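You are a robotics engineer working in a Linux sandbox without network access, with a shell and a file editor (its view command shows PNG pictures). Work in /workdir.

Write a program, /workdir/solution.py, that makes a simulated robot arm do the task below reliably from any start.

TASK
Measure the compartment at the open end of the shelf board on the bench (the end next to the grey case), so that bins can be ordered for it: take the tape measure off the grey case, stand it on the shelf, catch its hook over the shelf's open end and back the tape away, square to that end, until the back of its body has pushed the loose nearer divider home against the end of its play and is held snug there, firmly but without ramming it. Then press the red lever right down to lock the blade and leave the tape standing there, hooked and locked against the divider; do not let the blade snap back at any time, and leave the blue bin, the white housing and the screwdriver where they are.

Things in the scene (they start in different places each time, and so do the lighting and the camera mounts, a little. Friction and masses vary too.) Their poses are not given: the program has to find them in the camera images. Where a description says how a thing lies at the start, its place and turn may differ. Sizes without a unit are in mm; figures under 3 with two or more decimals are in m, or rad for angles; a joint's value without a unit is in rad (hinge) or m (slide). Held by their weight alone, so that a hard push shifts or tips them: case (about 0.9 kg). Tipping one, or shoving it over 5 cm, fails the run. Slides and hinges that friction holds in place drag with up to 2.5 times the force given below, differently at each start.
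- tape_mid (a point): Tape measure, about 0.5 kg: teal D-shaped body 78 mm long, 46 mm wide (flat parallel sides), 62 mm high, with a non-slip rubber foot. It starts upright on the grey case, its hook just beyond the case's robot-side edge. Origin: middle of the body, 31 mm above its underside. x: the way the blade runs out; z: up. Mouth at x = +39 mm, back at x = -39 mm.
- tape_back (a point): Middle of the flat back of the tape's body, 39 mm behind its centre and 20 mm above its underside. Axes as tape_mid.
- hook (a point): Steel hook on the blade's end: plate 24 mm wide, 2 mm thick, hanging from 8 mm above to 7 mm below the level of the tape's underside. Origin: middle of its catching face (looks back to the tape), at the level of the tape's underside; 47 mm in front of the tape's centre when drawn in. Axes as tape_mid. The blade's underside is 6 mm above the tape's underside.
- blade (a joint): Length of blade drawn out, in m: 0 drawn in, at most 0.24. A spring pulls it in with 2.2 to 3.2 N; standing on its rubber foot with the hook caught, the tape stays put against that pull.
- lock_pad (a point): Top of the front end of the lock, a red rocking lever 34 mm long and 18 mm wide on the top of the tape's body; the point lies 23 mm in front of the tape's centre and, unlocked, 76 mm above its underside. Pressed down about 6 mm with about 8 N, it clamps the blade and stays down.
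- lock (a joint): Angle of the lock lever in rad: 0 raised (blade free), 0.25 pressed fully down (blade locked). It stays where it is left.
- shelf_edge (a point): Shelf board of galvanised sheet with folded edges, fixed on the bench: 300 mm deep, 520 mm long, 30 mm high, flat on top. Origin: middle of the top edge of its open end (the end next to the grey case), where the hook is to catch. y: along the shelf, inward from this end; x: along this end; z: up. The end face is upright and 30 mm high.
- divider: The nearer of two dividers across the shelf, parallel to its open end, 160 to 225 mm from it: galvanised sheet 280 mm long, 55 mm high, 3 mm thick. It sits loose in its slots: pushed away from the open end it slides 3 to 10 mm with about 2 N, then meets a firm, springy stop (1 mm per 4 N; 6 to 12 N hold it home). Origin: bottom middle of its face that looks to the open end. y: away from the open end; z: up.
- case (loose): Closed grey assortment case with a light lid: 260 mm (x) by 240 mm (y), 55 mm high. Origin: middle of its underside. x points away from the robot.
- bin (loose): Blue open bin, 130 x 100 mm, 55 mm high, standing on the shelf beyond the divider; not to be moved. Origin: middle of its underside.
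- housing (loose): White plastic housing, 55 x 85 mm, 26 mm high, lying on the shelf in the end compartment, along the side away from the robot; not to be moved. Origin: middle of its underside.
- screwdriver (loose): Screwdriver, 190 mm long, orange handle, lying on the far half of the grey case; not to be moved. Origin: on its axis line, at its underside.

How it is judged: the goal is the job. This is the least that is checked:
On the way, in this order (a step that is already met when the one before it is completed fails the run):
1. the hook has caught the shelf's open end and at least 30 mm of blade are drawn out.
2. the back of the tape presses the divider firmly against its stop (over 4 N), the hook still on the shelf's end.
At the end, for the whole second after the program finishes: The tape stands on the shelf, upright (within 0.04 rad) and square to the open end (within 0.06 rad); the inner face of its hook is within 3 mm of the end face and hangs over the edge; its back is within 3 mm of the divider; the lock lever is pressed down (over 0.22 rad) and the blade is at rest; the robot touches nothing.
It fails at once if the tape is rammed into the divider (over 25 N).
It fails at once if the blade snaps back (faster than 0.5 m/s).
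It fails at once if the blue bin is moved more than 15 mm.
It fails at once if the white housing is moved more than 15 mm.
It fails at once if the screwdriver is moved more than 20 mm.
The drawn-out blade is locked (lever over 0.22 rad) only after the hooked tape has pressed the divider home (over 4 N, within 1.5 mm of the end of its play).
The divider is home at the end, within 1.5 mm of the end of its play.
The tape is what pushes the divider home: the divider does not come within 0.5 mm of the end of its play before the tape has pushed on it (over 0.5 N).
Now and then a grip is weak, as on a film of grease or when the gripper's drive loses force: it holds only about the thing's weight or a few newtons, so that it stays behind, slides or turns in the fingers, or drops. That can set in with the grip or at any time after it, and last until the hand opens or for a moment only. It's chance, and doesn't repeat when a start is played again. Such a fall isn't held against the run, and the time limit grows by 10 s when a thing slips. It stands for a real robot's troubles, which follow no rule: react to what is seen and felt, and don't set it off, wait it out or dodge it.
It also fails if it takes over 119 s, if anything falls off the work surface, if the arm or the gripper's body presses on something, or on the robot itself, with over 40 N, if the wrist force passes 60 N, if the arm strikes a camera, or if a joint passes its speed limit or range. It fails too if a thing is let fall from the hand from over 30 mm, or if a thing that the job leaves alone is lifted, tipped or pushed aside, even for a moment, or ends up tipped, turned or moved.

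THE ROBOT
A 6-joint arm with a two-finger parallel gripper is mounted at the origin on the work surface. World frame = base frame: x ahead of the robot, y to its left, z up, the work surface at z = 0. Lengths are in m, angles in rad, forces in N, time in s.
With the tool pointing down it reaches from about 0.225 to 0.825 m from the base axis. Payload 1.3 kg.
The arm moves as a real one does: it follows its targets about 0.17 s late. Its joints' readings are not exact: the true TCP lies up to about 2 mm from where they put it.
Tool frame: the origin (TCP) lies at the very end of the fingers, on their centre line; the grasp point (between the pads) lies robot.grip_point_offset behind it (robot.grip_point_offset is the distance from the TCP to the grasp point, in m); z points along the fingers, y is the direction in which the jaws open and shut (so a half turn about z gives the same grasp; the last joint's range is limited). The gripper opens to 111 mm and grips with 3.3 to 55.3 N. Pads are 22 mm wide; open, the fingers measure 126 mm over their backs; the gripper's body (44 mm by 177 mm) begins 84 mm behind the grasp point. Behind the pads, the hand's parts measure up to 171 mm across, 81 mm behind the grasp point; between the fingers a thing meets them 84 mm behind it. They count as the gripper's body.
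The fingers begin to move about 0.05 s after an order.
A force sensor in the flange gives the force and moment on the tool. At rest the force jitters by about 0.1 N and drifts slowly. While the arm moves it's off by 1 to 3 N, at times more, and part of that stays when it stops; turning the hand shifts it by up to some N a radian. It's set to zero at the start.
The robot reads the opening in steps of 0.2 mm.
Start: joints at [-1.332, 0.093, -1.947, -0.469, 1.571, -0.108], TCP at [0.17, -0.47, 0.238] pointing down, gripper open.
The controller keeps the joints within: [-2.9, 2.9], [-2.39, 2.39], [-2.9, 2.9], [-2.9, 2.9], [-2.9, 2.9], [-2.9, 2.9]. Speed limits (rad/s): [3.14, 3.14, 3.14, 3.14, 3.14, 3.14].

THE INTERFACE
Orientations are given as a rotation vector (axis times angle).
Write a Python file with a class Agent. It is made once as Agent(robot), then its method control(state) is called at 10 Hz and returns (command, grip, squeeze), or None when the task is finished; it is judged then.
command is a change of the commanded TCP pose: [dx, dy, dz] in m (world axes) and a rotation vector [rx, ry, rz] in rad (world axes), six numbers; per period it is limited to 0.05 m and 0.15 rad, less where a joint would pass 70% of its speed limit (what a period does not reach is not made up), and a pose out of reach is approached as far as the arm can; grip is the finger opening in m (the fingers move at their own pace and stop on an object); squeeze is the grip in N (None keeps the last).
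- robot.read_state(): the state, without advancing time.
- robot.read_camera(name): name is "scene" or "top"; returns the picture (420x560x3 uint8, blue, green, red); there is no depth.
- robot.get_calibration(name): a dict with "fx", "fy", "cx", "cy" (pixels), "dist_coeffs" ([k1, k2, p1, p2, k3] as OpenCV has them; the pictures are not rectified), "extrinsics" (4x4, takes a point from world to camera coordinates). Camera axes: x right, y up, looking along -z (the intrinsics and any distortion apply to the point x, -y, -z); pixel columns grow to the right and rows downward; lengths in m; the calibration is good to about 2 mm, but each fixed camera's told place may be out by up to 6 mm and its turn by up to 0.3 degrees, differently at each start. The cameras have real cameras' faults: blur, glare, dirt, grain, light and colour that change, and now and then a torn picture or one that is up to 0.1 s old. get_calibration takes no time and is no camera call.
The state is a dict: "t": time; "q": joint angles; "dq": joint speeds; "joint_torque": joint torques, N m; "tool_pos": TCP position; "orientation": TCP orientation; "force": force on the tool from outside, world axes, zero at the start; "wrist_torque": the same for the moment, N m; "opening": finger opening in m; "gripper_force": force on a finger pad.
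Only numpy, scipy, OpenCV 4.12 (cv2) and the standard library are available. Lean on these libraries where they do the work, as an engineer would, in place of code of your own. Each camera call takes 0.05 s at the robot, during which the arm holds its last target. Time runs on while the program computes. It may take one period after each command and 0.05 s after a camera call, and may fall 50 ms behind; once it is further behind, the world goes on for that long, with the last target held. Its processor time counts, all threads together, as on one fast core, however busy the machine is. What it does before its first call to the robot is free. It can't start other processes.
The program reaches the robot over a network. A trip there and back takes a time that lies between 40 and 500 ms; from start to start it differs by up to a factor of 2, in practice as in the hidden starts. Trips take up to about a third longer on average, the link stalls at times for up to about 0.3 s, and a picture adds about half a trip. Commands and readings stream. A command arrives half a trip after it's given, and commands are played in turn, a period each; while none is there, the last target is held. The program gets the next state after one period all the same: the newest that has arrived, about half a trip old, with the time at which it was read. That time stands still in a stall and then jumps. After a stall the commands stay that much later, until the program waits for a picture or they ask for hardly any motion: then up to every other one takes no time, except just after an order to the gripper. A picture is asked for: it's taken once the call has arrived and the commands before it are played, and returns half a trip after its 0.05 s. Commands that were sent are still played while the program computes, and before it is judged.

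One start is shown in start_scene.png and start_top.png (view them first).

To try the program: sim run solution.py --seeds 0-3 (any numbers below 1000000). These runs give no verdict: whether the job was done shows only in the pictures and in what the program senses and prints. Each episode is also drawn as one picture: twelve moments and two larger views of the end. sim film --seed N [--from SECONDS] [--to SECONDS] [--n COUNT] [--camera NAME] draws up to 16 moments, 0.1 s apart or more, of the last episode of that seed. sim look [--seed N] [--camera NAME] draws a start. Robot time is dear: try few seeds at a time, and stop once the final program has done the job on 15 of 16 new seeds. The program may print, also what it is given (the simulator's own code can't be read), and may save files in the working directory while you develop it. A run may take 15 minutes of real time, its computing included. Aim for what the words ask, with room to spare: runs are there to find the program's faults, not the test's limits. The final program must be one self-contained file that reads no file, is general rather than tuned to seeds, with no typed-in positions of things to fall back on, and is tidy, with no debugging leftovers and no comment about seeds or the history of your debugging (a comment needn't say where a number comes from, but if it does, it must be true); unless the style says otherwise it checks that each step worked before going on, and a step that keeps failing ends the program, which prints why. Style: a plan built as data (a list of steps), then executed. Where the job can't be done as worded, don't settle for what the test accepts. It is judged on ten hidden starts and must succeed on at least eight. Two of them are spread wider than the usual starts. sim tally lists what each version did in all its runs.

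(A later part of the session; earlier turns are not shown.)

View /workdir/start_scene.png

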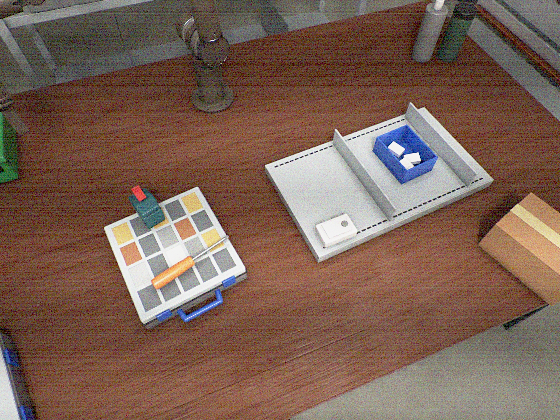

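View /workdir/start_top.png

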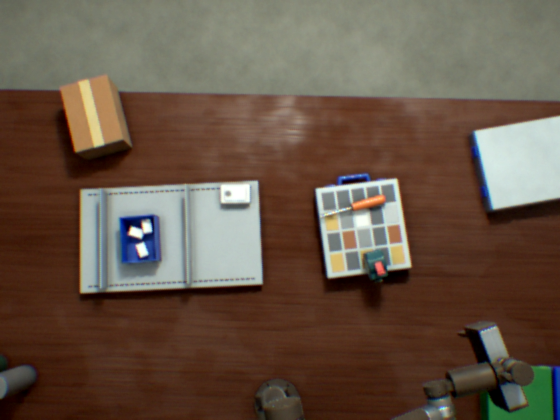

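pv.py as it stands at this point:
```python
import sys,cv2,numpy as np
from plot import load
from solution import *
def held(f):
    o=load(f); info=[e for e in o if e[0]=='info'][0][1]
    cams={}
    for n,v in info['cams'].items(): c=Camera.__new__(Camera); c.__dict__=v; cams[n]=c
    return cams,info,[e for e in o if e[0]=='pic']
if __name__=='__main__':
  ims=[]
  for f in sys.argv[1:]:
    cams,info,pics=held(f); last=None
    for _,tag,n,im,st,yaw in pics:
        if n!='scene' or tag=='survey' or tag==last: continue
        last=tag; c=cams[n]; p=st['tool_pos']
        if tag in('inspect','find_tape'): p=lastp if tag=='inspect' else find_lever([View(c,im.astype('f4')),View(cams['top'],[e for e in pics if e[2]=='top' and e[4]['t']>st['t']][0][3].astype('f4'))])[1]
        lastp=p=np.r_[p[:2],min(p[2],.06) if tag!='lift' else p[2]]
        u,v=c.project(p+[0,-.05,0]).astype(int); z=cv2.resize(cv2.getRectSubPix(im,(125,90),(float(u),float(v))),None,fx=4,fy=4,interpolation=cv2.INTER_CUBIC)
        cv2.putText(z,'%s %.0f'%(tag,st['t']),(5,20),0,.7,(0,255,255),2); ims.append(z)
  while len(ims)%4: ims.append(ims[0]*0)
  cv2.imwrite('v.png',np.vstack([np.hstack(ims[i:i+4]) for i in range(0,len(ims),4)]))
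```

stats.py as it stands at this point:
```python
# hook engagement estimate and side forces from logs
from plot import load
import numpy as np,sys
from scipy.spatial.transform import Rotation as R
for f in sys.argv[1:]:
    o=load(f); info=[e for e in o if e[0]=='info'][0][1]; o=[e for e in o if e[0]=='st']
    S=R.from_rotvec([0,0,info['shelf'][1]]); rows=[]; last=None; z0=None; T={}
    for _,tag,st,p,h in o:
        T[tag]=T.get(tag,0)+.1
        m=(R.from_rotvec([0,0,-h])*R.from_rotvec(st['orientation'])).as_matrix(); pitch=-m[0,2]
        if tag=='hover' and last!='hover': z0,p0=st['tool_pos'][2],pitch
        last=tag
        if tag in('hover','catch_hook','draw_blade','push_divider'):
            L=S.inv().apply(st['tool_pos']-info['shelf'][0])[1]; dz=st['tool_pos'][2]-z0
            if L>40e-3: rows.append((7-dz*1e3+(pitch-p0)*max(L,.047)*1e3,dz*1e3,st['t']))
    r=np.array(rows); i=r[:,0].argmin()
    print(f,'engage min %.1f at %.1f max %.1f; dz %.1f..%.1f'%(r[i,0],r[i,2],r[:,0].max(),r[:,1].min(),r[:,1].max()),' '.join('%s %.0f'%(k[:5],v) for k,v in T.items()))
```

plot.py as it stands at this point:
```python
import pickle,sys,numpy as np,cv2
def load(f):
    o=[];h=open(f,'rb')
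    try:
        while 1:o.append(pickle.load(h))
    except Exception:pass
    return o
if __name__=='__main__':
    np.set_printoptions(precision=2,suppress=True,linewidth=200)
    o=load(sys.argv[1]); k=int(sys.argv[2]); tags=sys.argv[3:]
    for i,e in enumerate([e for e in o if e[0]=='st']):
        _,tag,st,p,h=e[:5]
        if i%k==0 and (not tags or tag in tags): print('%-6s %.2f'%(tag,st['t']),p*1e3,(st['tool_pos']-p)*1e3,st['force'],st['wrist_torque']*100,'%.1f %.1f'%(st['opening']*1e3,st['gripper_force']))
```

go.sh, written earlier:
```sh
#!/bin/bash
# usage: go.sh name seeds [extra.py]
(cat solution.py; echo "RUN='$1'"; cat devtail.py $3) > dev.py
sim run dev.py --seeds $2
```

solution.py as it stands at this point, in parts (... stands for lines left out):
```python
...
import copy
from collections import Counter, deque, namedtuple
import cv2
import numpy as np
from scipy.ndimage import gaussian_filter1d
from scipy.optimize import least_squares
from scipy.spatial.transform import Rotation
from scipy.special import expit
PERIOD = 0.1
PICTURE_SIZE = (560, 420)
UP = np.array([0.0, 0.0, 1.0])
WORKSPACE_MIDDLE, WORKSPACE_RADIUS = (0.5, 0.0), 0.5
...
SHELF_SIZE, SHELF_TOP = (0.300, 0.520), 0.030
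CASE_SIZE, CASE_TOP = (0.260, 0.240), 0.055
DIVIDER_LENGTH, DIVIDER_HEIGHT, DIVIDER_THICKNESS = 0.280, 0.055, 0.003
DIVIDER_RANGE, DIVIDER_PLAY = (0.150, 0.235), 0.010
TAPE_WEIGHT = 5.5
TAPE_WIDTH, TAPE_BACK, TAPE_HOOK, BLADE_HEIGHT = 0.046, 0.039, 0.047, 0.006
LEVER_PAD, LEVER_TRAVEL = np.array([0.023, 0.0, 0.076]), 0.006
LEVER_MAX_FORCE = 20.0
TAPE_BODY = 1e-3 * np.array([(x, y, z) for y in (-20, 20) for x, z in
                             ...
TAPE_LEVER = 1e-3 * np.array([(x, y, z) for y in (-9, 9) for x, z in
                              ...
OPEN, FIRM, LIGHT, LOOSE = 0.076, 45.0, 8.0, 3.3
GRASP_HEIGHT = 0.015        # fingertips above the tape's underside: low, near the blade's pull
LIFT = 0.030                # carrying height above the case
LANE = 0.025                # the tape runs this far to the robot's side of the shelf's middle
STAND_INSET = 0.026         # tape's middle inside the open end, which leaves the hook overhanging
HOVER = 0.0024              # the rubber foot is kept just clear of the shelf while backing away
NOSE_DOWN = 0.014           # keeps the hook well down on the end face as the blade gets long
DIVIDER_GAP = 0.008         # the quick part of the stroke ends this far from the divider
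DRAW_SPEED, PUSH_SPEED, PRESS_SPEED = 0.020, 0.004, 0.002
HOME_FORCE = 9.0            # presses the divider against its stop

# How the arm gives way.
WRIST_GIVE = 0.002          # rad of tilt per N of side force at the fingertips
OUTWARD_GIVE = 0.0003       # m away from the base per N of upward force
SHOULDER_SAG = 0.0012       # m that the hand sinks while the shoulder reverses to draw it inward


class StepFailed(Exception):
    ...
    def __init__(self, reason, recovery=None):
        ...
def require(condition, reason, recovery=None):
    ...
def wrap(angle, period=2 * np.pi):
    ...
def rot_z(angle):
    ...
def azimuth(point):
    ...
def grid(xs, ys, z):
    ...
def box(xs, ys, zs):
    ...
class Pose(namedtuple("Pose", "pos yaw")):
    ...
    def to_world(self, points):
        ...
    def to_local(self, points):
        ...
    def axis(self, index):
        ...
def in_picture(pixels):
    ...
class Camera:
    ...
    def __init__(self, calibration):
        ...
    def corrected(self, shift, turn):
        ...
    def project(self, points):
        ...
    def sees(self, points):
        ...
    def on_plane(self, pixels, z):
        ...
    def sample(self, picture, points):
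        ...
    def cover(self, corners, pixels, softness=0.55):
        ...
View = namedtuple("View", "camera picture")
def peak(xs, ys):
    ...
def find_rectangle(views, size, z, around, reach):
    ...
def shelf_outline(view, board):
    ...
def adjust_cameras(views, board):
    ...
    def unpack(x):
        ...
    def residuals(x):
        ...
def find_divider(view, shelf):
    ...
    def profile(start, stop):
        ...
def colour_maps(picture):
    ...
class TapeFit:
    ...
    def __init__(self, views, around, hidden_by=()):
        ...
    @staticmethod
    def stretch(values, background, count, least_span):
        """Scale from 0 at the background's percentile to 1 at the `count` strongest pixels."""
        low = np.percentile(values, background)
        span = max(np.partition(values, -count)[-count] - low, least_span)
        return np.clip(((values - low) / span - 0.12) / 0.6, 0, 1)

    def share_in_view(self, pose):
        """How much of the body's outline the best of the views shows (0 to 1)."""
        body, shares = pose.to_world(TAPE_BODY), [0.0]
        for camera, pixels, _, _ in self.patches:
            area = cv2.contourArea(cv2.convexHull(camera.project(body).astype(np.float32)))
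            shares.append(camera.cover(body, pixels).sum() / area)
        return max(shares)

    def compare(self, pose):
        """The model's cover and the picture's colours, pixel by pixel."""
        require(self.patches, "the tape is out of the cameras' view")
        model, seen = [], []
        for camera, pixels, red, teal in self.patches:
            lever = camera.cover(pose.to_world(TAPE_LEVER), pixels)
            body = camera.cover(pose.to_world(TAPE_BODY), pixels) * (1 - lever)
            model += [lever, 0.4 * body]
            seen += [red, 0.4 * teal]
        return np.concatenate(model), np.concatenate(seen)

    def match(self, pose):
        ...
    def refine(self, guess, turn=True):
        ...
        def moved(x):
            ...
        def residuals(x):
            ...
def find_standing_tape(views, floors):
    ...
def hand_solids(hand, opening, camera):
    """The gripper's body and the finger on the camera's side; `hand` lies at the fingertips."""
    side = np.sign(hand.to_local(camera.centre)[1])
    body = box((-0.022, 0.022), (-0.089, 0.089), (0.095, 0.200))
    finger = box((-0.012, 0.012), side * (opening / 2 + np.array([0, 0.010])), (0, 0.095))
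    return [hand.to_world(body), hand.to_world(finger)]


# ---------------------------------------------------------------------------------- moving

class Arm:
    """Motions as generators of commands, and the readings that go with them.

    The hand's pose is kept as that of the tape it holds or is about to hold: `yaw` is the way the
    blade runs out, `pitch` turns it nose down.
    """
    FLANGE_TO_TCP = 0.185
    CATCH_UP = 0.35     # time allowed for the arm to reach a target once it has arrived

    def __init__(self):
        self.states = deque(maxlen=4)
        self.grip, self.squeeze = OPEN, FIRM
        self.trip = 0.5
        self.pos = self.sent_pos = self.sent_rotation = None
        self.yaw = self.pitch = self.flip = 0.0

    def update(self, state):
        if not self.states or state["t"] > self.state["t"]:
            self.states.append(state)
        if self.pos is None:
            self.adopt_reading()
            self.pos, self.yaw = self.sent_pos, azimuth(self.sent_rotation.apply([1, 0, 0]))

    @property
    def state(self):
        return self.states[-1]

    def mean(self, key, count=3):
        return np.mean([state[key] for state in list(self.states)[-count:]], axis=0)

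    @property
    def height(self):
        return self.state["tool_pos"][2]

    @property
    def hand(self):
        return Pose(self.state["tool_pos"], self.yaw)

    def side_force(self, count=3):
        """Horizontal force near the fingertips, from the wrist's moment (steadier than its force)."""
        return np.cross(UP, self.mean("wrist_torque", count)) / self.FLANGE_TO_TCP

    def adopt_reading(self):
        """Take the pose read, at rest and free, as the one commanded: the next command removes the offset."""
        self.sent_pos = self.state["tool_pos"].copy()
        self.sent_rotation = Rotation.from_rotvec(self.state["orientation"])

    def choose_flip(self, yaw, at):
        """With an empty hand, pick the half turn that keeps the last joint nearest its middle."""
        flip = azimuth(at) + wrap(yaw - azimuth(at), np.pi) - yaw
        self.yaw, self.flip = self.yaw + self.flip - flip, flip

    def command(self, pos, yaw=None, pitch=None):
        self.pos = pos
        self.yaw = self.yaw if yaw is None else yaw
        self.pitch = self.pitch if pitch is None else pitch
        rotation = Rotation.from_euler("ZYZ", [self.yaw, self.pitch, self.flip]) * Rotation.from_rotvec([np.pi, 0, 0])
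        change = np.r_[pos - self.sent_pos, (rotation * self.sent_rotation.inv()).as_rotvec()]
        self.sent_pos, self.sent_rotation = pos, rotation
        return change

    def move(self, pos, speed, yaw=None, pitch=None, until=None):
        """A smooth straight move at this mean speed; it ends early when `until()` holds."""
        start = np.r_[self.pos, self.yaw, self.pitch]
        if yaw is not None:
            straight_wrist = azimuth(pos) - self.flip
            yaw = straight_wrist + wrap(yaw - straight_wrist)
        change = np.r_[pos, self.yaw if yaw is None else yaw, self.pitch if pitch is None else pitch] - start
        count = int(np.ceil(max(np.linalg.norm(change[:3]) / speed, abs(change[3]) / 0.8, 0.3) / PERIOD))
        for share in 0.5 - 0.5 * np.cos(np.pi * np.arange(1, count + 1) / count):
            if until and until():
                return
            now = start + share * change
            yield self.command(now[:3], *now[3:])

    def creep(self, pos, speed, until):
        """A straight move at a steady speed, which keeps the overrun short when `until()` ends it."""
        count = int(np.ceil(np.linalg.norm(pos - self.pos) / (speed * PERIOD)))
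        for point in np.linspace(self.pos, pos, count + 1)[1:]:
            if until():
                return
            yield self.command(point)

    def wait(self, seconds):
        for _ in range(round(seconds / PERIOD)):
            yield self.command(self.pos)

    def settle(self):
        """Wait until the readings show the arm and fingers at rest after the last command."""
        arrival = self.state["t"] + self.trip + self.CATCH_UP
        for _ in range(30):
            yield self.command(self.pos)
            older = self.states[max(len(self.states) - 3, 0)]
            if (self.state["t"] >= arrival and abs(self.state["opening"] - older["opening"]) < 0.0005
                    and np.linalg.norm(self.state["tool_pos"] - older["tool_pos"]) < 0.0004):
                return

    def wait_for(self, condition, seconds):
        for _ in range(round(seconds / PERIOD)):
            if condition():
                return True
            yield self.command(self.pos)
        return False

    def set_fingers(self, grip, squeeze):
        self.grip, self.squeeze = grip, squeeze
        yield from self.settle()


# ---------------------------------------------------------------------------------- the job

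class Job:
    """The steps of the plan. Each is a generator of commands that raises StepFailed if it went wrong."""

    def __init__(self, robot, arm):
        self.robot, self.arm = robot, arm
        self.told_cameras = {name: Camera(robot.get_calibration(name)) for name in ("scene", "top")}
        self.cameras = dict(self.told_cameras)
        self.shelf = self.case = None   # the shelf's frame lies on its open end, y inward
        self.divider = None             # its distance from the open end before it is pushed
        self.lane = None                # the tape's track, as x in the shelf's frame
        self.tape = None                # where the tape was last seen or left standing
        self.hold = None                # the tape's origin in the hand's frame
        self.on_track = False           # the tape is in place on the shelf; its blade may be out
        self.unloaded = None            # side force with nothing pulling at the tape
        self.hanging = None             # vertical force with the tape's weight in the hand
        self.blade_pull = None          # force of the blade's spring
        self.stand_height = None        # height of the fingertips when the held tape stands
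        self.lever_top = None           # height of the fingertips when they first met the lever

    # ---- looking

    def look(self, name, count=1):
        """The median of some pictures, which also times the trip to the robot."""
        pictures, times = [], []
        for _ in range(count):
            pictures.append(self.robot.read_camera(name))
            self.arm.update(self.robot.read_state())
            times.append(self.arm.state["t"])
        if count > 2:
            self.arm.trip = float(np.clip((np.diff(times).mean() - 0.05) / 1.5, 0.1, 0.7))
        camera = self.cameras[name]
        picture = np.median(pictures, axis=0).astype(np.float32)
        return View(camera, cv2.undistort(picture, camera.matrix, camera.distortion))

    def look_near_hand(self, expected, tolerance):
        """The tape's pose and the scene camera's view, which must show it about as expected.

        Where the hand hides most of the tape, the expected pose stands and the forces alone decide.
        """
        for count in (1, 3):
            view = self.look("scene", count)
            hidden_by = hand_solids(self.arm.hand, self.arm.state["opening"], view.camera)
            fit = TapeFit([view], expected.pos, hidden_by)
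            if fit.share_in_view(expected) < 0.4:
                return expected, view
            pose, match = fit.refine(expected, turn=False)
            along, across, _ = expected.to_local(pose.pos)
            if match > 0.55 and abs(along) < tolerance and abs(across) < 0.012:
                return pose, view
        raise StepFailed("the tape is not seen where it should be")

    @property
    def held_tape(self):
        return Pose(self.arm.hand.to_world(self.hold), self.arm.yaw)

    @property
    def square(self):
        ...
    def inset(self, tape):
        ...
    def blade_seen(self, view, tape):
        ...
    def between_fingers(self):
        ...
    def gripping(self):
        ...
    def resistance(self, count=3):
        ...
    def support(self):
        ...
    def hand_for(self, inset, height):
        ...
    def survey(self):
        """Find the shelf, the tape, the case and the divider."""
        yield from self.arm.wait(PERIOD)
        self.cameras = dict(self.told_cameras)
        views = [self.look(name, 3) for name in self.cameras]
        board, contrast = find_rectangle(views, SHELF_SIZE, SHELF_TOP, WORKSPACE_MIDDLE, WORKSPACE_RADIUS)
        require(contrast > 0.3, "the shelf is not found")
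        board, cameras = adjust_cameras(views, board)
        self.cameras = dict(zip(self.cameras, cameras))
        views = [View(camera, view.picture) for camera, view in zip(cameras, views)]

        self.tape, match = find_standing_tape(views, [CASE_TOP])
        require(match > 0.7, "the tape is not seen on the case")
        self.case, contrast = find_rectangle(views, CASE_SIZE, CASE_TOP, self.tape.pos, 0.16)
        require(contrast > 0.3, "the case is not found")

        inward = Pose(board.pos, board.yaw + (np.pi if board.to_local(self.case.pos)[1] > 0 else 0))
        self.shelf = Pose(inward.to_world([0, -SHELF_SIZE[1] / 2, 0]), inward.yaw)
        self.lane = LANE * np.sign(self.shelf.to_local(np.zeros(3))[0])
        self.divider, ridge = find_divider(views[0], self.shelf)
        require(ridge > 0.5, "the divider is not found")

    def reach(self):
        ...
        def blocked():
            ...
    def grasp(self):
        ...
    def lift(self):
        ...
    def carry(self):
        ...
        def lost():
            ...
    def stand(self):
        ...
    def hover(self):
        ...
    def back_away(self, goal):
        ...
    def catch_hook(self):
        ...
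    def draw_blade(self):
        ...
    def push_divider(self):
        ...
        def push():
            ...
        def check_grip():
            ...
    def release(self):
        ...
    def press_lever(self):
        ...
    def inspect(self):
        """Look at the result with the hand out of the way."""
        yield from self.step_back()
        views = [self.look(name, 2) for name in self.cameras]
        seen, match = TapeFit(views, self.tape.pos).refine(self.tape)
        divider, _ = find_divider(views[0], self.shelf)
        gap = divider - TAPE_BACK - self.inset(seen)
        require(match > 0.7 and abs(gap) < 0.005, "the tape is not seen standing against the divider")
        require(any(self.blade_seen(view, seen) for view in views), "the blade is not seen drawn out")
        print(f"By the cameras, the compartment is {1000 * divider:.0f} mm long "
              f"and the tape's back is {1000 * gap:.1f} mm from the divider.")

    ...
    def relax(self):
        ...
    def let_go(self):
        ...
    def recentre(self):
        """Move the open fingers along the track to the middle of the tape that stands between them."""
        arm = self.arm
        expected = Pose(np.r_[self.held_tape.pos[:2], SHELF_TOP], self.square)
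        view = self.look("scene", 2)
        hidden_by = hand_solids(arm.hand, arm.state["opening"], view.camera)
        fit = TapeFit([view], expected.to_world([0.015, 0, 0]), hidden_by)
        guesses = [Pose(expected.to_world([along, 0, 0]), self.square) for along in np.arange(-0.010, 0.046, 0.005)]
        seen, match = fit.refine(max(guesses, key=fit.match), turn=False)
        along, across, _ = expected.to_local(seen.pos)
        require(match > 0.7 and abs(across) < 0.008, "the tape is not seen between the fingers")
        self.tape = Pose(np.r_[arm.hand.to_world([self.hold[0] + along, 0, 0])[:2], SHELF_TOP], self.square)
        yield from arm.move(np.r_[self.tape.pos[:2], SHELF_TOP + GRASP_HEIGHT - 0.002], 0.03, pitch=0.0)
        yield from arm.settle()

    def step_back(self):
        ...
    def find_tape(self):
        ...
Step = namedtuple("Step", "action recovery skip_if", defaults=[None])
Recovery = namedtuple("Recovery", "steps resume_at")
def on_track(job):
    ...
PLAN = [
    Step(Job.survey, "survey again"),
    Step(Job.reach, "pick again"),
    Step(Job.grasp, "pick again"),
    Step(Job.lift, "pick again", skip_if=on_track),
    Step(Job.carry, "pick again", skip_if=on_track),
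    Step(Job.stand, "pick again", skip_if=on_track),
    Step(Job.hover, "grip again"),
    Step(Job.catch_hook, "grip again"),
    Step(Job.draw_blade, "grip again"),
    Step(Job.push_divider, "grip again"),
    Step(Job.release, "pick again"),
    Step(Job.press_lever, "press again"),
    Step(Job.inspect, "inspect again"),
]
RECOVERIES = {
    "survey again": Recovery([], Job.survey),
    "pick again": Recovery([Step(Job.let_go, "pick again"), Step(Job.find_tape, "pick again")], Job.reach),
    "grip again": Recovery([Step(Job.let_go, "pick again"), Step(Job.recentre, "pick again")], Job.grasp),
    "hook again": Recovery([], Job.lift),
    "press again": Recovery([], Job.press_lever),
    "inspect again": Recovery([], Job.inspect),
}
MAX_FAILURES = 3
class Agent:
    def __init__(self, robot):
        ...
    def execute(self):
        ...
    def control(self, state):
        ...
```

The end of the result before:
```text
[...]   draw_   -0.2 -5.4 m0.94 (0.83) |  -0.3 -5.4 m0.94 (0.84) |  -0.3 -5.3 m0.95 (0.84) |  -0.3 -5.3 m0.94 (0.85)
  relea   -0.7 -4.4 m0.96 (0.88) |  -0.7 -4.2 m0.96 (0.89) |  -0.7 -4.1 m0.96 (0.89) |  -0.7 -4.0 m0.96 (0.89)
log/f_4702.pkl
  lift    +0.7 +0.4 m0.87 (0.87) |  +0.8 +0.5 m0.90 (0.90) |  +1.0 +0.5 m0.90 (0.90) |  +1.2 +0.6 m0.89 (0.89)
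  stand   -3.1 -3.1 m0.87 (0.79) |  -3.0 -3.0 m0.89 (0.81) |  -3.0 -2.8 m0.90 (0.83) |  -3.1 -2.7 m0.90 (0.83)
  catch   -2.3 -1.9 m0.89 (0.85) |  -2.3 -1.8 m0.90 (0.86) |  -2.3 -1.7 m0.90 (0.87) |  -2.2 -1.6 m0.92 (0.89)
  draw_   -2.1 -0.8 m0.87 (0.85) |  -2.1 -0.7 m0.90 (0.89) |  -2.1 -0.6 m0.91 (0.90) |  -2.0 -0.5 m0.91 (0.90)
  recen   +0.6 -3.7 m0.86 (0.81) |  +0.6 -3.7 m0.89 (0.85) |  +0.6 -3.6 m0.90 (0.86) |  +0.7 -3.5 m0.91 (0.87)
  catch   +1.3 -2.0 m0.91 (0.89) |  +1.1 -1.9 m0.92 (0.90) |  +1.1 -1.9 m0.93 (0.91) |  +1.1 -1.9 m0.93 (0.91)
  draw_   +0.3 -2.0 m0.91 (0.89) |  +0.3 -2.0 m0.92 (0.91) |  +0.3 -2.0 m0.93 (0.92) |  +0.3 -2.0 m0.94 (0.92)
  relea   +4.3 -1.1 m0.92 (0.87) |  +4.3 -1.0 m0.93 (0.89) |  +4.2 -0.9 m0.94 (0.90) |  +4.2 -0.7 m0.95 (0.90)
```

```bash
cd /workdir && python3 - <<'E'
import re
s=open('solution.py').read()
def rep(a,b,n=1):
    global s
    assert s.count(a)==n,(a,s.count(a))
    s=s.replace(a,b)
i=s.index("    def share_in_view"); j=s.index("    def compare"); s=s[:i]+s[j:]
rep("""        require(self.patches, "the tape is out of the cameras' view")
        model, seen = [], []
""","""        model, seen = [np.empty(0)], [np.empty(0)]
""")
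i=s.index("    def look_near_hand"); j=s.index("    @property\n    def held_tape")
s=s[:i]+'''    def look_near_hand(self, expected, tolerance):
        """The tape's pose and the scene camera's view; fails if the tape is plainly not where expected.

        Where glare and the hand leave too little of it to be seen, the forces alone have to decide.
        """
        for count in (1, 3):
            view = self.look("scene", count)
            hidden_by = hand_solids(self.arm.hand, self.arm.state["opening"], view.camera)
            pose, match = TapeFit([view], expected.pos, hidden_by).refine(expected, turn=False)
            along, across, _ = expected.to_local(pose.pos)
            if match > CLEAR_MATCH and abs(along) < tolerance and abs(across) < 0.012:
                return pose, view
        require(match <= CLEAR_MATCH, "the tape is not where it should be")
        print(f"{self.arm.state['t']:.1f} s: no clear view of the tape; going by feel.")
        return expected, view

'''+s[j:]
rep("""HOME_FORCE = 9.0            # presses the divider against its stop
""","""HOME_FORCE = 9.0            # presses the divider against its stop
CLEAR_MATCH = 0.7           # overlap of model and picture above which the tape counts as seen
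""")
rep('require(match > 0.7, "the tape is not seen on','require(match > CLEAR_MATCH, "the tape is not seen on')
rep('require(match > 0.7 and abs(gap) < 0.005, "the tape is not seen standing against the divider")','require(match > CLEAR_MATCH and abs(gap) < 0.005, "the tape is not seen standing against the divider")')
rep('require(match > 0.7 and abs(across) < 0.008,','require(match > 0.6 and abs(across) < 0.008,')
open('solution.py','w').write(s)
E
cat > x4.py <<'E'
_lnh = Job.look_near_hand
def lnh(job, expected, tolerance):
    pose, view = _lnh(job, expected, tolerance)
    tag = job.robot.a.tag(); print('  %.1f' % job.arm.state['t'], tag, expected.to_local(pose.pos) * 1e3)
    if tag == 'release' and not hasattr(job, 'forced'):
        job.forced = 1; raise StepFailed('forced')
    return pose, view
Job.look_near_hand = lnh
E
python3 - <<'E'
import sys; sys.path.insert(0,'/workdir')
from pv import *
cams,info,pics=held('/workdir/log/j_3252.pkl')
print('out of view:',TapeFit([View(cams['scene'],pics[0][3].astype('f4'))],np.array([.5,-2,0.])).refine(Pose(np.array([.5,-2,0.]),0.),False))
E
./go.sh k 100 x4.py; python3 stats.py log/k_*
```

```text
out of view: (Pose(pos=array([ 0.5, -2. ,  0. ]), yaw=0.0), np.float64(0.0))
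seed 100: ran (96.57 s, 0.77 s of it while the program computed)
  peaks (forces smoothed over 0.04 s; joint_speed as a share of its limit): {'wrist_N': 15.02, 'joint_speed': 0.48}
  printed:
    log/k_3252.pkl
      11.6 lift [5.989 1.688 0.   ]
      22.3 stand [-6.537  0.14   0.   ]
      30.3 catch_hook [-1.923 -0.681  0.   ]
      34.4 draw_blade [ 3.021 -1.473  0.   ]
    The tape presses the divider home with 8.8 N.
      49.2 release [5.175 0.137 0.   ]
    49.2 s, release: forced; pick again
    66.3 s: no clear view of the tape; going by feel.
      66.3 catch_hook [0. 0. 0.]
    68.7 s: no clear view of the tape; going by feel.
      68.7 draw_blade [0. 0. 0.]
    The tape presses the divider home with 8.7 N.
      81.4 release [5.193 2.081 0.   ]
    The lever went down 7.5 mm to its stop.
    By the cameras, the compartment is 203 mm long and the tape's back is 3.2 mm from the divider.
    Done: the tape stands hooked and locked against the divider.
    end t=93.5
seed 100 drawn, picture: /workdir/pics/film_47_100.png
1 run
log/k_3252.pkl engage min 4.6 at 72.9 max 9.0; dz -0.0..2.3 surve 0 reach 11 grasp 2 lift 2 carry 5 stand 4 hover 5 catch 4 draw_ 4 push_ 13 relea 14 let_g 2 find_ 2 press 10 inspe 2
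```

```bash
cd /workdir && python3 - <<'E'
from plot import load
import numpy as np
np.set_printoptions(precision=1,suppress=True,linewidth=200)
o=load('log/k_3252.pkl'); info=[e for e in o if e[0]=='info'][2][1]
from scipy.spatial.transform import Rotation as R
S=R.from_rotvec([0,0,info['shelf'][1]]); print(info['div'],info['shelf'])
k=0
for e in o:
    if e[0]!='st': continue
    _,tag,st,p,h=e; k+=1
    if (34<st['t']<46.5 or 61.5<st['t']<79) and k%3==0:
        L=S.inv().apply(st['tool_pos']-info['shelf'][0])*1e3; C=S.inv().apply(p-info['shelf'][0])*1e3
        side=S.inv().apply(np.cross([0,0,1],st['wrist_torque'])/.185)
        m=(R.from_rotvec([0,0,-h])*R.from_rotvec(st['orientation'])).as_matrix()
        print('%.2f %-12s'%(st['t'],tag),L,C,'Fz %.1f'%st['force'][2],'side',side[:2],'pitch %.3f op %.1f gf %.1f'%(-m[0,2],st['opening']*1e3,st['gripper_force']))
E
```

```bash
cd /workdir && cat > t12.py <<'E'
from pv import *
ims=[]
for f in sys.argv[1:]:
  o=load(f); info=[e for e in o if e[0]=='info'][-1][1]; cams={}
  for n,v in info['cams'].items(): c=Camera.__new__(Camera); c.__dict__=v; cams[n]=c
  sh=Pose(*info['shelf']); T=Pose(*info['tape'])
  for tag in ('find_tape','inspect'):
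    V=[]
    for n in cams:
        P=[e[3] for e in o if e[0]=='pic' and e[1]==tag and e[2]==n]
        if P: V.append(View(cams[n],cv2.undistort(np.mean(P,0).astype('f4'),cams[n].matrix,cams[n].distortion)))
    if not V: continue
    for v in V:
        P,m=TapeFit([v],T.pos).refine(T,False); d,_=find_divider(v,sh); print(tag,'back %.1f div %.1f m %.2f'%(sh.to_local(P.pos)[1]*1e3+39,d*1e3,m))
        u,w=v.camera.project(T.pos+.03*UP).astype(int); k=9
        z=cv2.resize(v.picture[w-35:w+35,u-35:u+35].astype('u1'),None,fx=k,fy=k,interpolation=cv2.INTER_CUBIC)
        pr=lambda p:((v.camera.project(p)-[u-35,w-35]+.5)*k).astype(np.int32)
        for pts in(TAPE_BODY,TAPE_LEVER): cv2.polylines(z,[cv2.convexHull(pr(P.to_world(pts)))],True,(0,255,255))
        cv2.polylines(z,[pr(sh.to_world([[-.14,d,0],[.14,d,0],[.14,d,.055],[-.14,d,.055]]))],True,(255,0,255))
        ims.append(z)
cv2.imwrite('v.png',np.vstack([np.hstack(ims[i:i+2]) for i in range(0,len(ims),2)]))
E
python3 t12.py log/k_3252.pkl
```

View /workdir/v.png

```text
0.19929467734694484 (array([ 0.6, -0. ,  0. ]), np.float64(-0.14080152562653903))
34.49 push_divider [-25.7 145.   16.4] [-25.7 146.   16.3] Fz -3.1 side [-0.3 -3.8] pitch 0.015 op 45.7 gf 45.0
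34.77 push_divider [-25.7 145.   16.4] [-25.7 147.2  16.3] Fz -2.9 side [-0.4 -3.9] pitch 0.015 op 45.7 gf 45.0
35.08 push_divider [-25.7 146.4  16.5] [-25.7 148.4  16.3] Fz -3.5 side [-0.4 -3.7] pitch 0.016 op 45.7 gf 45.0
35.38 push_divider [-25.7 147.4  16.3] [-25.7 149.6  16.3] Fz -2.8 side [-0.2 -3.8] pitch 0.016 op 45.7 gf 45.0
35.69 push_divider [-25.7 148.5  16.3] [-25.7 150.8  16.3] Fz -4.0 side [-0.2 -3.7] pitch 0.016 op 45.7 gf 45.0
35.95 push_divider [-25.7 149.5  16.4] [-25.7 152.   16.3] Fz -4.2 side [-0.2 -3.7] pitch 0.016 op 45.7 gf 45.0
36.27 push_divider [-25.7 150.8  16.4] [-25.7 153.2  16.3] Fz -3.4 side [-0.2 -3.7] pitch 0.016 op 45.7 gf 45.0
36.59 push_divider [-25.7 152.1  16.4] [-25.7 154.4  16.3] Fz -3.7 side [-0.2 -3.8] pitch 0.016 op 45.7 gf 45.0
36.85 push_divider [-25.7 153.1  16.4] [-25.7 155.6  16.3] Fz -3.1 side [-0.2 -3.8] pitch 0.016 op 45.7 gf 45.0
37.19 push_divider [-25.7 154.4  16.3] [-25.7 156.8  16.3] Fz -3.3 side [-0.3 -3.8] pitch 0.015 op 45.7 gf 45.0
37.48 push_divider [-25.7 155.6  16.4] [-25.7 158.   16.3] Fz -3.7 side [-0.4 -3.8] pitch 0.015 op 45.7 gf 45.0
37.76 push_divider [-25.7 156.7  16.4] [-25.7 159.2  16.3] Fz -3.8 side [-0.4 -3.8] pitch 0.015 op 45.7 gf 45.0
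38.06 push_divider [-25.7 157.9  16.4] [-25.7 160.4  16.3] Fz -3.1 side [-0.5 -3.8] pitch 0.015 op 45.7 gf 45.0
38.39 push_divider [-25.7 158.6  16.3] [-25.7 161.6  16.3] Fz -3.7 side [-0.5 -3.8] pitch 0.015 op 45.7 gf 45.0
38.69 push_divider [-25.7 159.8  16.4] [-25.7 162.8  16.3] Fz -3.6 side [-0.6 -3.8] pitch 0.015 op 45.7 gf 45.0
38.99 push_divider [-25.7 160.9  16.3] [-25.7 164.   16.3] Fz -3.9 side [-0.6 -4. ] pitch 0.015 op 45.7 gf 45.0
39.29 push_divider [-25.6 161.2  16.2] [-25.7 165.2  16.3] Fz -4.0 side [-1.  -4.8] pitch 0.013 op 45.7 gf 45.0
39.57 push_divider [-25.6 162.   16.1] [-25.7 166.4  16.3] Fz -4.0 side [-1.1 -5.2] pitch 0.012 op 45.7 gf 45.0
39.88 push_divider [-25.6 163.9  16.2] [-25.7 167.6  16.3] Fz -4.4 side [-0.3 -5.7] pitch 0.013 op 45.7 gf 45.0
40.19 push_divider [-25.6 165.1  16.2] [-25.7 168.8  16.3] Fz -5.1 side [-0.4 -6.6] pitch 0.014 op 45.7 gf 45.0
40.48 push_divider [-25.6 165.4  16.1] [-25.7 170.   16.3] Fz -3.7 side [-1.3 -7.3] pitch 0.012 op 45.7 gf 45.0
40.77 push_divider [-25.6 165.7  16.1] [-25.7 171.2  16.3] Fz -2.2 side [-2.7 -8.2] pitch 0.012 op 45.7 gf 45.0
41.08 push_divider [-25.5 165.9  16.1] [-25.7 172.4  16.3] Fz -2.0 side [-3.2 -8.9] pitch 0.011 op 45.7 gf 45.0
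41.38 push_divider [-25.4 166.   15.9] [-25.7 173.6  16.3] Fz -1.8 side [-3.4 -9.5] pitch 0.011 op 45.7 gf 45.0
41.69 push_divider [-25.3 166.2  15.8] [-25.7 174.8  16.3] Fz -1.5 side [ -3.8 -10.3] pitch 0.010 op 45.7 gf 45.0
41.91 push_divider [-25.2 166.4  15.7] [-25.7 175.2  16.3] Fz -1.3 side [ -4.  -10.8] pitch 0.009 op 45.7 gf 45.0
42.27 push_divider [-25.1 166.6  15.5] [-25.7 175.2  16.3] Fz -0.8 side [ -4.5 -11.6] pitch 0.009 op 45.7 gf 45.0
42.59 release      [-25.  166.6  15.5] [-25.6 174.4  16.3] Fz -0.6 side [ -4.7 -11.8] pitch 0.008 op 45.7 gf 45.0
42.82 release      [-25.  166.6  15.5] [-25.1 167.4  16.3] Fz -0.6 side [ -4.7 -11.8] pitch 0.008 op 45.7 gf 45.0
43.19 release      [-25.  166.6  15.5] [-25.  166.6  16.3] Fz -1.2 side [ -4.1 -11.6] pitch 0.008 op 45.7 gf 45.0
43.48 release      [-24.9 166.3  15.5] [-25.  166.6  16.3] Fz -1.6 side [ -3.2 -10.2] pitch 0.008 op 45.7 gf 45.0
43.77 release      [-24.9 166.3  15.5] [-25.  166.6  15.8] Fz -1.4 side [-3.2 -9.9] pitch 0.008 op 45.7 gf 45.0
44.08 release      [-24.9 166.2  15.5] [-25.  166.6  14. ] Fz -1.4 side [-3.3 -9.9] pitch 0.008 op 45.7 gf 45.0
44.33 release      [-24.9 166.2  15.5] [-25.  166.6  13.1] Fz -1.4 side [-3.5 -9.5] pitch 0.007 op 45.7 gf 45.0
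44.69 release      [-24.7 165.9  14.8] [-25.  166.6  12.8] Fz -1.2 side [-1.9 -8.5] pitch 0.004 op 45.7 gf 45.0
45.00 release      [-24.5 165.8  14.3] [-25.  166.6  12.8] Fz 1.1 side [-1.7 -8.6] pitch 0.004 op 45.7 gf 45.0
45.28 release      [-25.3 176.8  16. ] [-25.  166.6  12.8] Fz -0.3 side [-0.2  2.3] pitch 0.046 op 49.3 gf 0.0
45.54 release      [-21.7 168.3  16.3] [-25.  166.6  12.8] Fz 0.2 side [ 0.3 -1.2] pitch 0.011 op 75.4 gf 0.0
45.82 release      [-25.6 174.7  14.5] [-25.  166.6  12.8] Fz 0.1 side [-0.2  0.3] pitch 0.024 op 76.0 gf 0.0
46.18 release      [-24.1 165.9  13.3] [-25.  166.6  12.8] Fz 0.7 side [-0.1  0.4] pitch 0.013 op 76.0 gf 0.0
46.47 release      [-24.2 165.6  13.1] [-25.  166.6  19.4] Fz 1.2 side [-0.   0.3] pitch 0.012 op 76.0 gf 0.0
61.75 grasp        [-26.3 165.9  15. ] [-26.3 165.7  15. ] Fz 1.3 side [-0.   0.4] pitch 0.000 op 61.3 gf 0.0
62.07 grasp        [-25.6 164.8  15.2] [-26.3 165.7  15. ] Fz 2.3 side [-0.7 -0.1] pitch 0.000 op 45.7 gf 45.0
62.35 hover        [-25.6 164.8  15.2] [-26.3 165.7  17.6] Fz 2.2 side [-0.8 -0.3] pitch -0.000 op 45.7 gf 45.0
62.66 hover        [-25.6 164.8  15.3] [-26.3 165.7  17.6] Fz 2.5 side [-0.7 -0.8] pitch 0.000 op 45.7 gf 45.0
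62.97 hover        [-25.5 164.7  15.4] [-26.3 165.7  17.6] Fz 4.5 side [ 0.3 -1.5] pitch 0.011 op 45.7 gf 45.0
63.27 hover        [-26.3 163.6  15.5] [-26.3 165.7  17.6] Fz -0.1 side [ 2.5 -1.1] pitch 0.012 op 45.7 gf 45.0
63.56 hover        [-26.7 162.9  15.6] [-26.3 165.7  17.6] Fz -2.4 side [ 3.2 -1.6] pitch 0.011 op 45.7 gf 45.0
63.82 hover        [-27.3 162.8  15.6] [-26.3 165.7  17.6] Fz -3.9 side [ 2.8 -2.9] pitch 0.009 op 45.7 gf 45.0
64.13 catch_hook   [-28.6 165.3  15.7] [-26.3 165.7  17.6] Fz -3.9 side [ 1.4 -3.2] pitch 0.012 op 45.7 gf 45.0
64.44 catch_hook   [-28.8 165.9  15.9] [-26.3 165.7  17.6] Fz -4.2 side [ 1.4 -3. ] pitch 0.013 op 45.7 gf 45.0
66.42 draw_blade   [-28.8 165.9  16. ] [-26.3 165.7  17.6] Fz -4.5 side [ 1.5 -2.9] pitch 0.013 op 45.7 gf 45.0
66.72 draw_blade   [-28.8 165.9  16. ] [-26.3 165.7  17.6] Fz -4.5 side [ 1.4 -2.9] pitch 0.013 op 45.7 gf 45.0
67.05 push_divider [-28.8 165.9  16. ] [-26.3 166.1  17.6] Fz -4.2 side [ 1.5 -2.9] pitch 0.013 op 45.7 gf 45.0
68.97 push_divider [-28.8 165.9  16. ] [-26.3 167.3  17.6] Fz -4.5 side [ 1.4 -2.9] pitch 0.013 op 45.7 gf 45.0
69.28 push_divider [-28.8 166.   16. ] [-26.3 168.5  17.6] Fz -4.8 side [ 1.4 -3.1] pitch 0.013 op 45.7 gf 45.0
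69.58 push_divider [-28.3 167.   16.4] [-26.3 169.7  17.6] Fz -5.7 side [-0.4 -3.4] pitch 0.013 op 45.7 gf 45.0
69.89 push_divider [-27.8 167.4  16.7] [-26.3 170.9  17.6] Fz -7.1 side [-1.9 -4.5] pitch 0.012 op 45.7 gf 45.0
70.17 push_divider [-27.7 167.6  16.8] [-26.3 172.1  17.6] Fz -7.6 side [-2.3 -5.2] pitch 0.010 op 45.7 gf 45.0
70.47 push_divider [-27.7 167.8  16.9] [-26.3 173.3  17.6] Fz -7.5 side [-3. -6.] pitch 0.008 op 45.7 gf 45.0
70.73 push_divider [-27.6 168.   17. ] [-26.3 174.5  17.6] Fz -7.8 side [-3.1 -6.6] pitch 0.007 op 45.7 gf 45.0
71.08 push_divider [-27.6 168.1  17. ] [-26.3 175.7  17.6] Fz -7.5 side [-3.6 -7.4] pitch 0.006 op 45.7 gf 45.0
71.38 push_divider [-27.6 168.3  17.1] [-26.3 176.9  17.6] Fz -7.3 side [-3.8 -8.1] pitch 0.004 op 45.7 gf 45.0
71.68 push_divider [-27.5 168.5  17.2] [-26.3 178.1  17.6] Fz -7.3 side [-4.  -8.7] pitch 0.004 op 45.7 gf 45.0
71.96 push_divider [-27.5 168.7  17.2] [-26.3 179.3  17.6] Fz -8.0 side [-4.3 -9.3] pitch 0.002 op 45.7 gf 45.0
72.28 push_divider [-27.4 168.8  17.3] [-26.3 180.5  17.6] Fz -8.1 side [ -4.5 -10. ] pitch 0.001 op 45.7 gf 45.0
72.58 push_divider [-27.4 169.   17.4] [-26.3 181.3  17.6] Fz -8.4 side [ -4.9 -10.7] pitch -0.000 op 45.7 gf 45.0
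72.84 push_divider [-27.4 169.2  17.4] [-26.3 181.3  17.6] Fz -8.1 side [ -5.4 -11.3] pitch -0.001 op 45.7 gf 45.0
73.17 release      [-27.3 169.2  17.5] [-26.3 180.7  17.6] Fz -8.0 side [ -5.2 -11.6] pitch -0.001 op 45.7 gf 45.0
73.48 release      [-27.3 169.3  17.5] [-26.9 173.9  17.6] Fz -8.7 side [ -5.2 -11.6] pitch -0.001 op 45.7 gf 45.0
73.77 release      [-27.3 169.3  17.4] [-27.3 169.2  17.6] Fz -8.2 side [ -5.3 -11.6] pitch -0.001 op 45.7 gf 45.0
74.08 release      [-27.  168.9  17.6] [-27.3 169.2  17.6] Fz -7.5 side [ -5.4 -10.4] pitch -0.000 op 45.7 gf 45.0
74.37 release      [-26.4 168.4  18. ] [-27.3 169.2  17.6] Fz -6.9 side [-4.6 -9. ] pitch 0.001 op 45.7 gf 45.0
74.68 release      [-26.4 168.4  18. ] [-27.3 169.2  15.8] Fz -7.0 side [-4.6 -9. ] pitch 0.001 op 45.7 gf 45.0
74.98 release      [-26.4 168.4  18. ] [-27.3 169.2  14.6] Fz -7.1 side [-4.6 -8.9] pitch 0.001 op 45.7 gf 45.0
75.26 release      [-25.6 168.2  18.5] [-27.3 169.2  13.7] Fz -7.1 side [-3.7 -7.7] pitch -0.000 op 45.7 gf 45.0
75.58 release      [-25.1 168.2  18.8] [-27.3 169.2  12.8] Fz -7.5 side [-4.  -7.6] pitch -0.000 op 45.7 gf 45.0
75.88 release      [-24.7 168.2  19.2] [-27.3 169.2  11.9] Fz -7.1 side [-4.  -7.8] pitch -0.000 op 45.7 gf 45.0
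76.14 release      [-24.2 168.2  19.5] [-27.3 169.2  11. ] Fz -7.6 side [-3.9 -7.8] pitch 0.000 op 45.7 gf 45.0
76.48 release      [-23.5 168.3  19.4] [-27.3 169.2  10.1] Fz -4.3 side [-5.1 -8.4] pitch 0.000 op 45.7 gf 45.0
76.78 release      [-22.8 168.3  19.3] [-27.3 169.2   9.2] Fz -4.2 side [-4.8 -8.3] pitch 0.000 op 45.7 gf 45.0
76.86 release      [-22.7 168.4  19.3] [-27.3 169.2   9.2] Fz -4.5 side [-4.8 -8.4] pitch 0.000 op 45.7 gf 45.0
77.37 release      [-21.8 168.4  18.9] [-27.3 169.2   9.2] Fz -3.9 side [-4.3 -8.6] pitch 0.000 op 45.7 gf 45.0
77.66 release      [-20.9 181.6  23.9] [-27.3 169.2   9.2] Fz 2.8 side [ 0.7 -0.3] pitch 0.024 op 56.9 gf 0.0
77.94 release      [-24.7 172.9  13.7] [-27.3 169.2   9.2] Fz 0.1 side [-0.2  0.4] pitch 0.013 op 75.8 gf 0.0
78.28 release      [-27.5 172.    9.9] [-27.3 169.2   9.2] Fz 0.6 side [-0.   0.4] pitch 0.014 op 76.0 gf 0.0
78.58 release      [-26.5 167.4   9.3] [-27.3 169.2   9.2] Fz 0.2 side [-0.1  0.3] pitch 0.009 op 76.0 gf 0.0
78.81 release      [-26.6 167.4   9.3] [-27.3 169.2  24.2] Fz 0.6 side [-0.   0.3] pitch 0.008 op 76.0 gf 0.0
```

```text
find_tape back 202.6 div 203.1 m 0.91
find_tape back 203.6 div 203.3 m 0.94
inspect back 199.2 div 203.0 m 0.90
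inspect back 200.8 div 203.5 m 0.92
```

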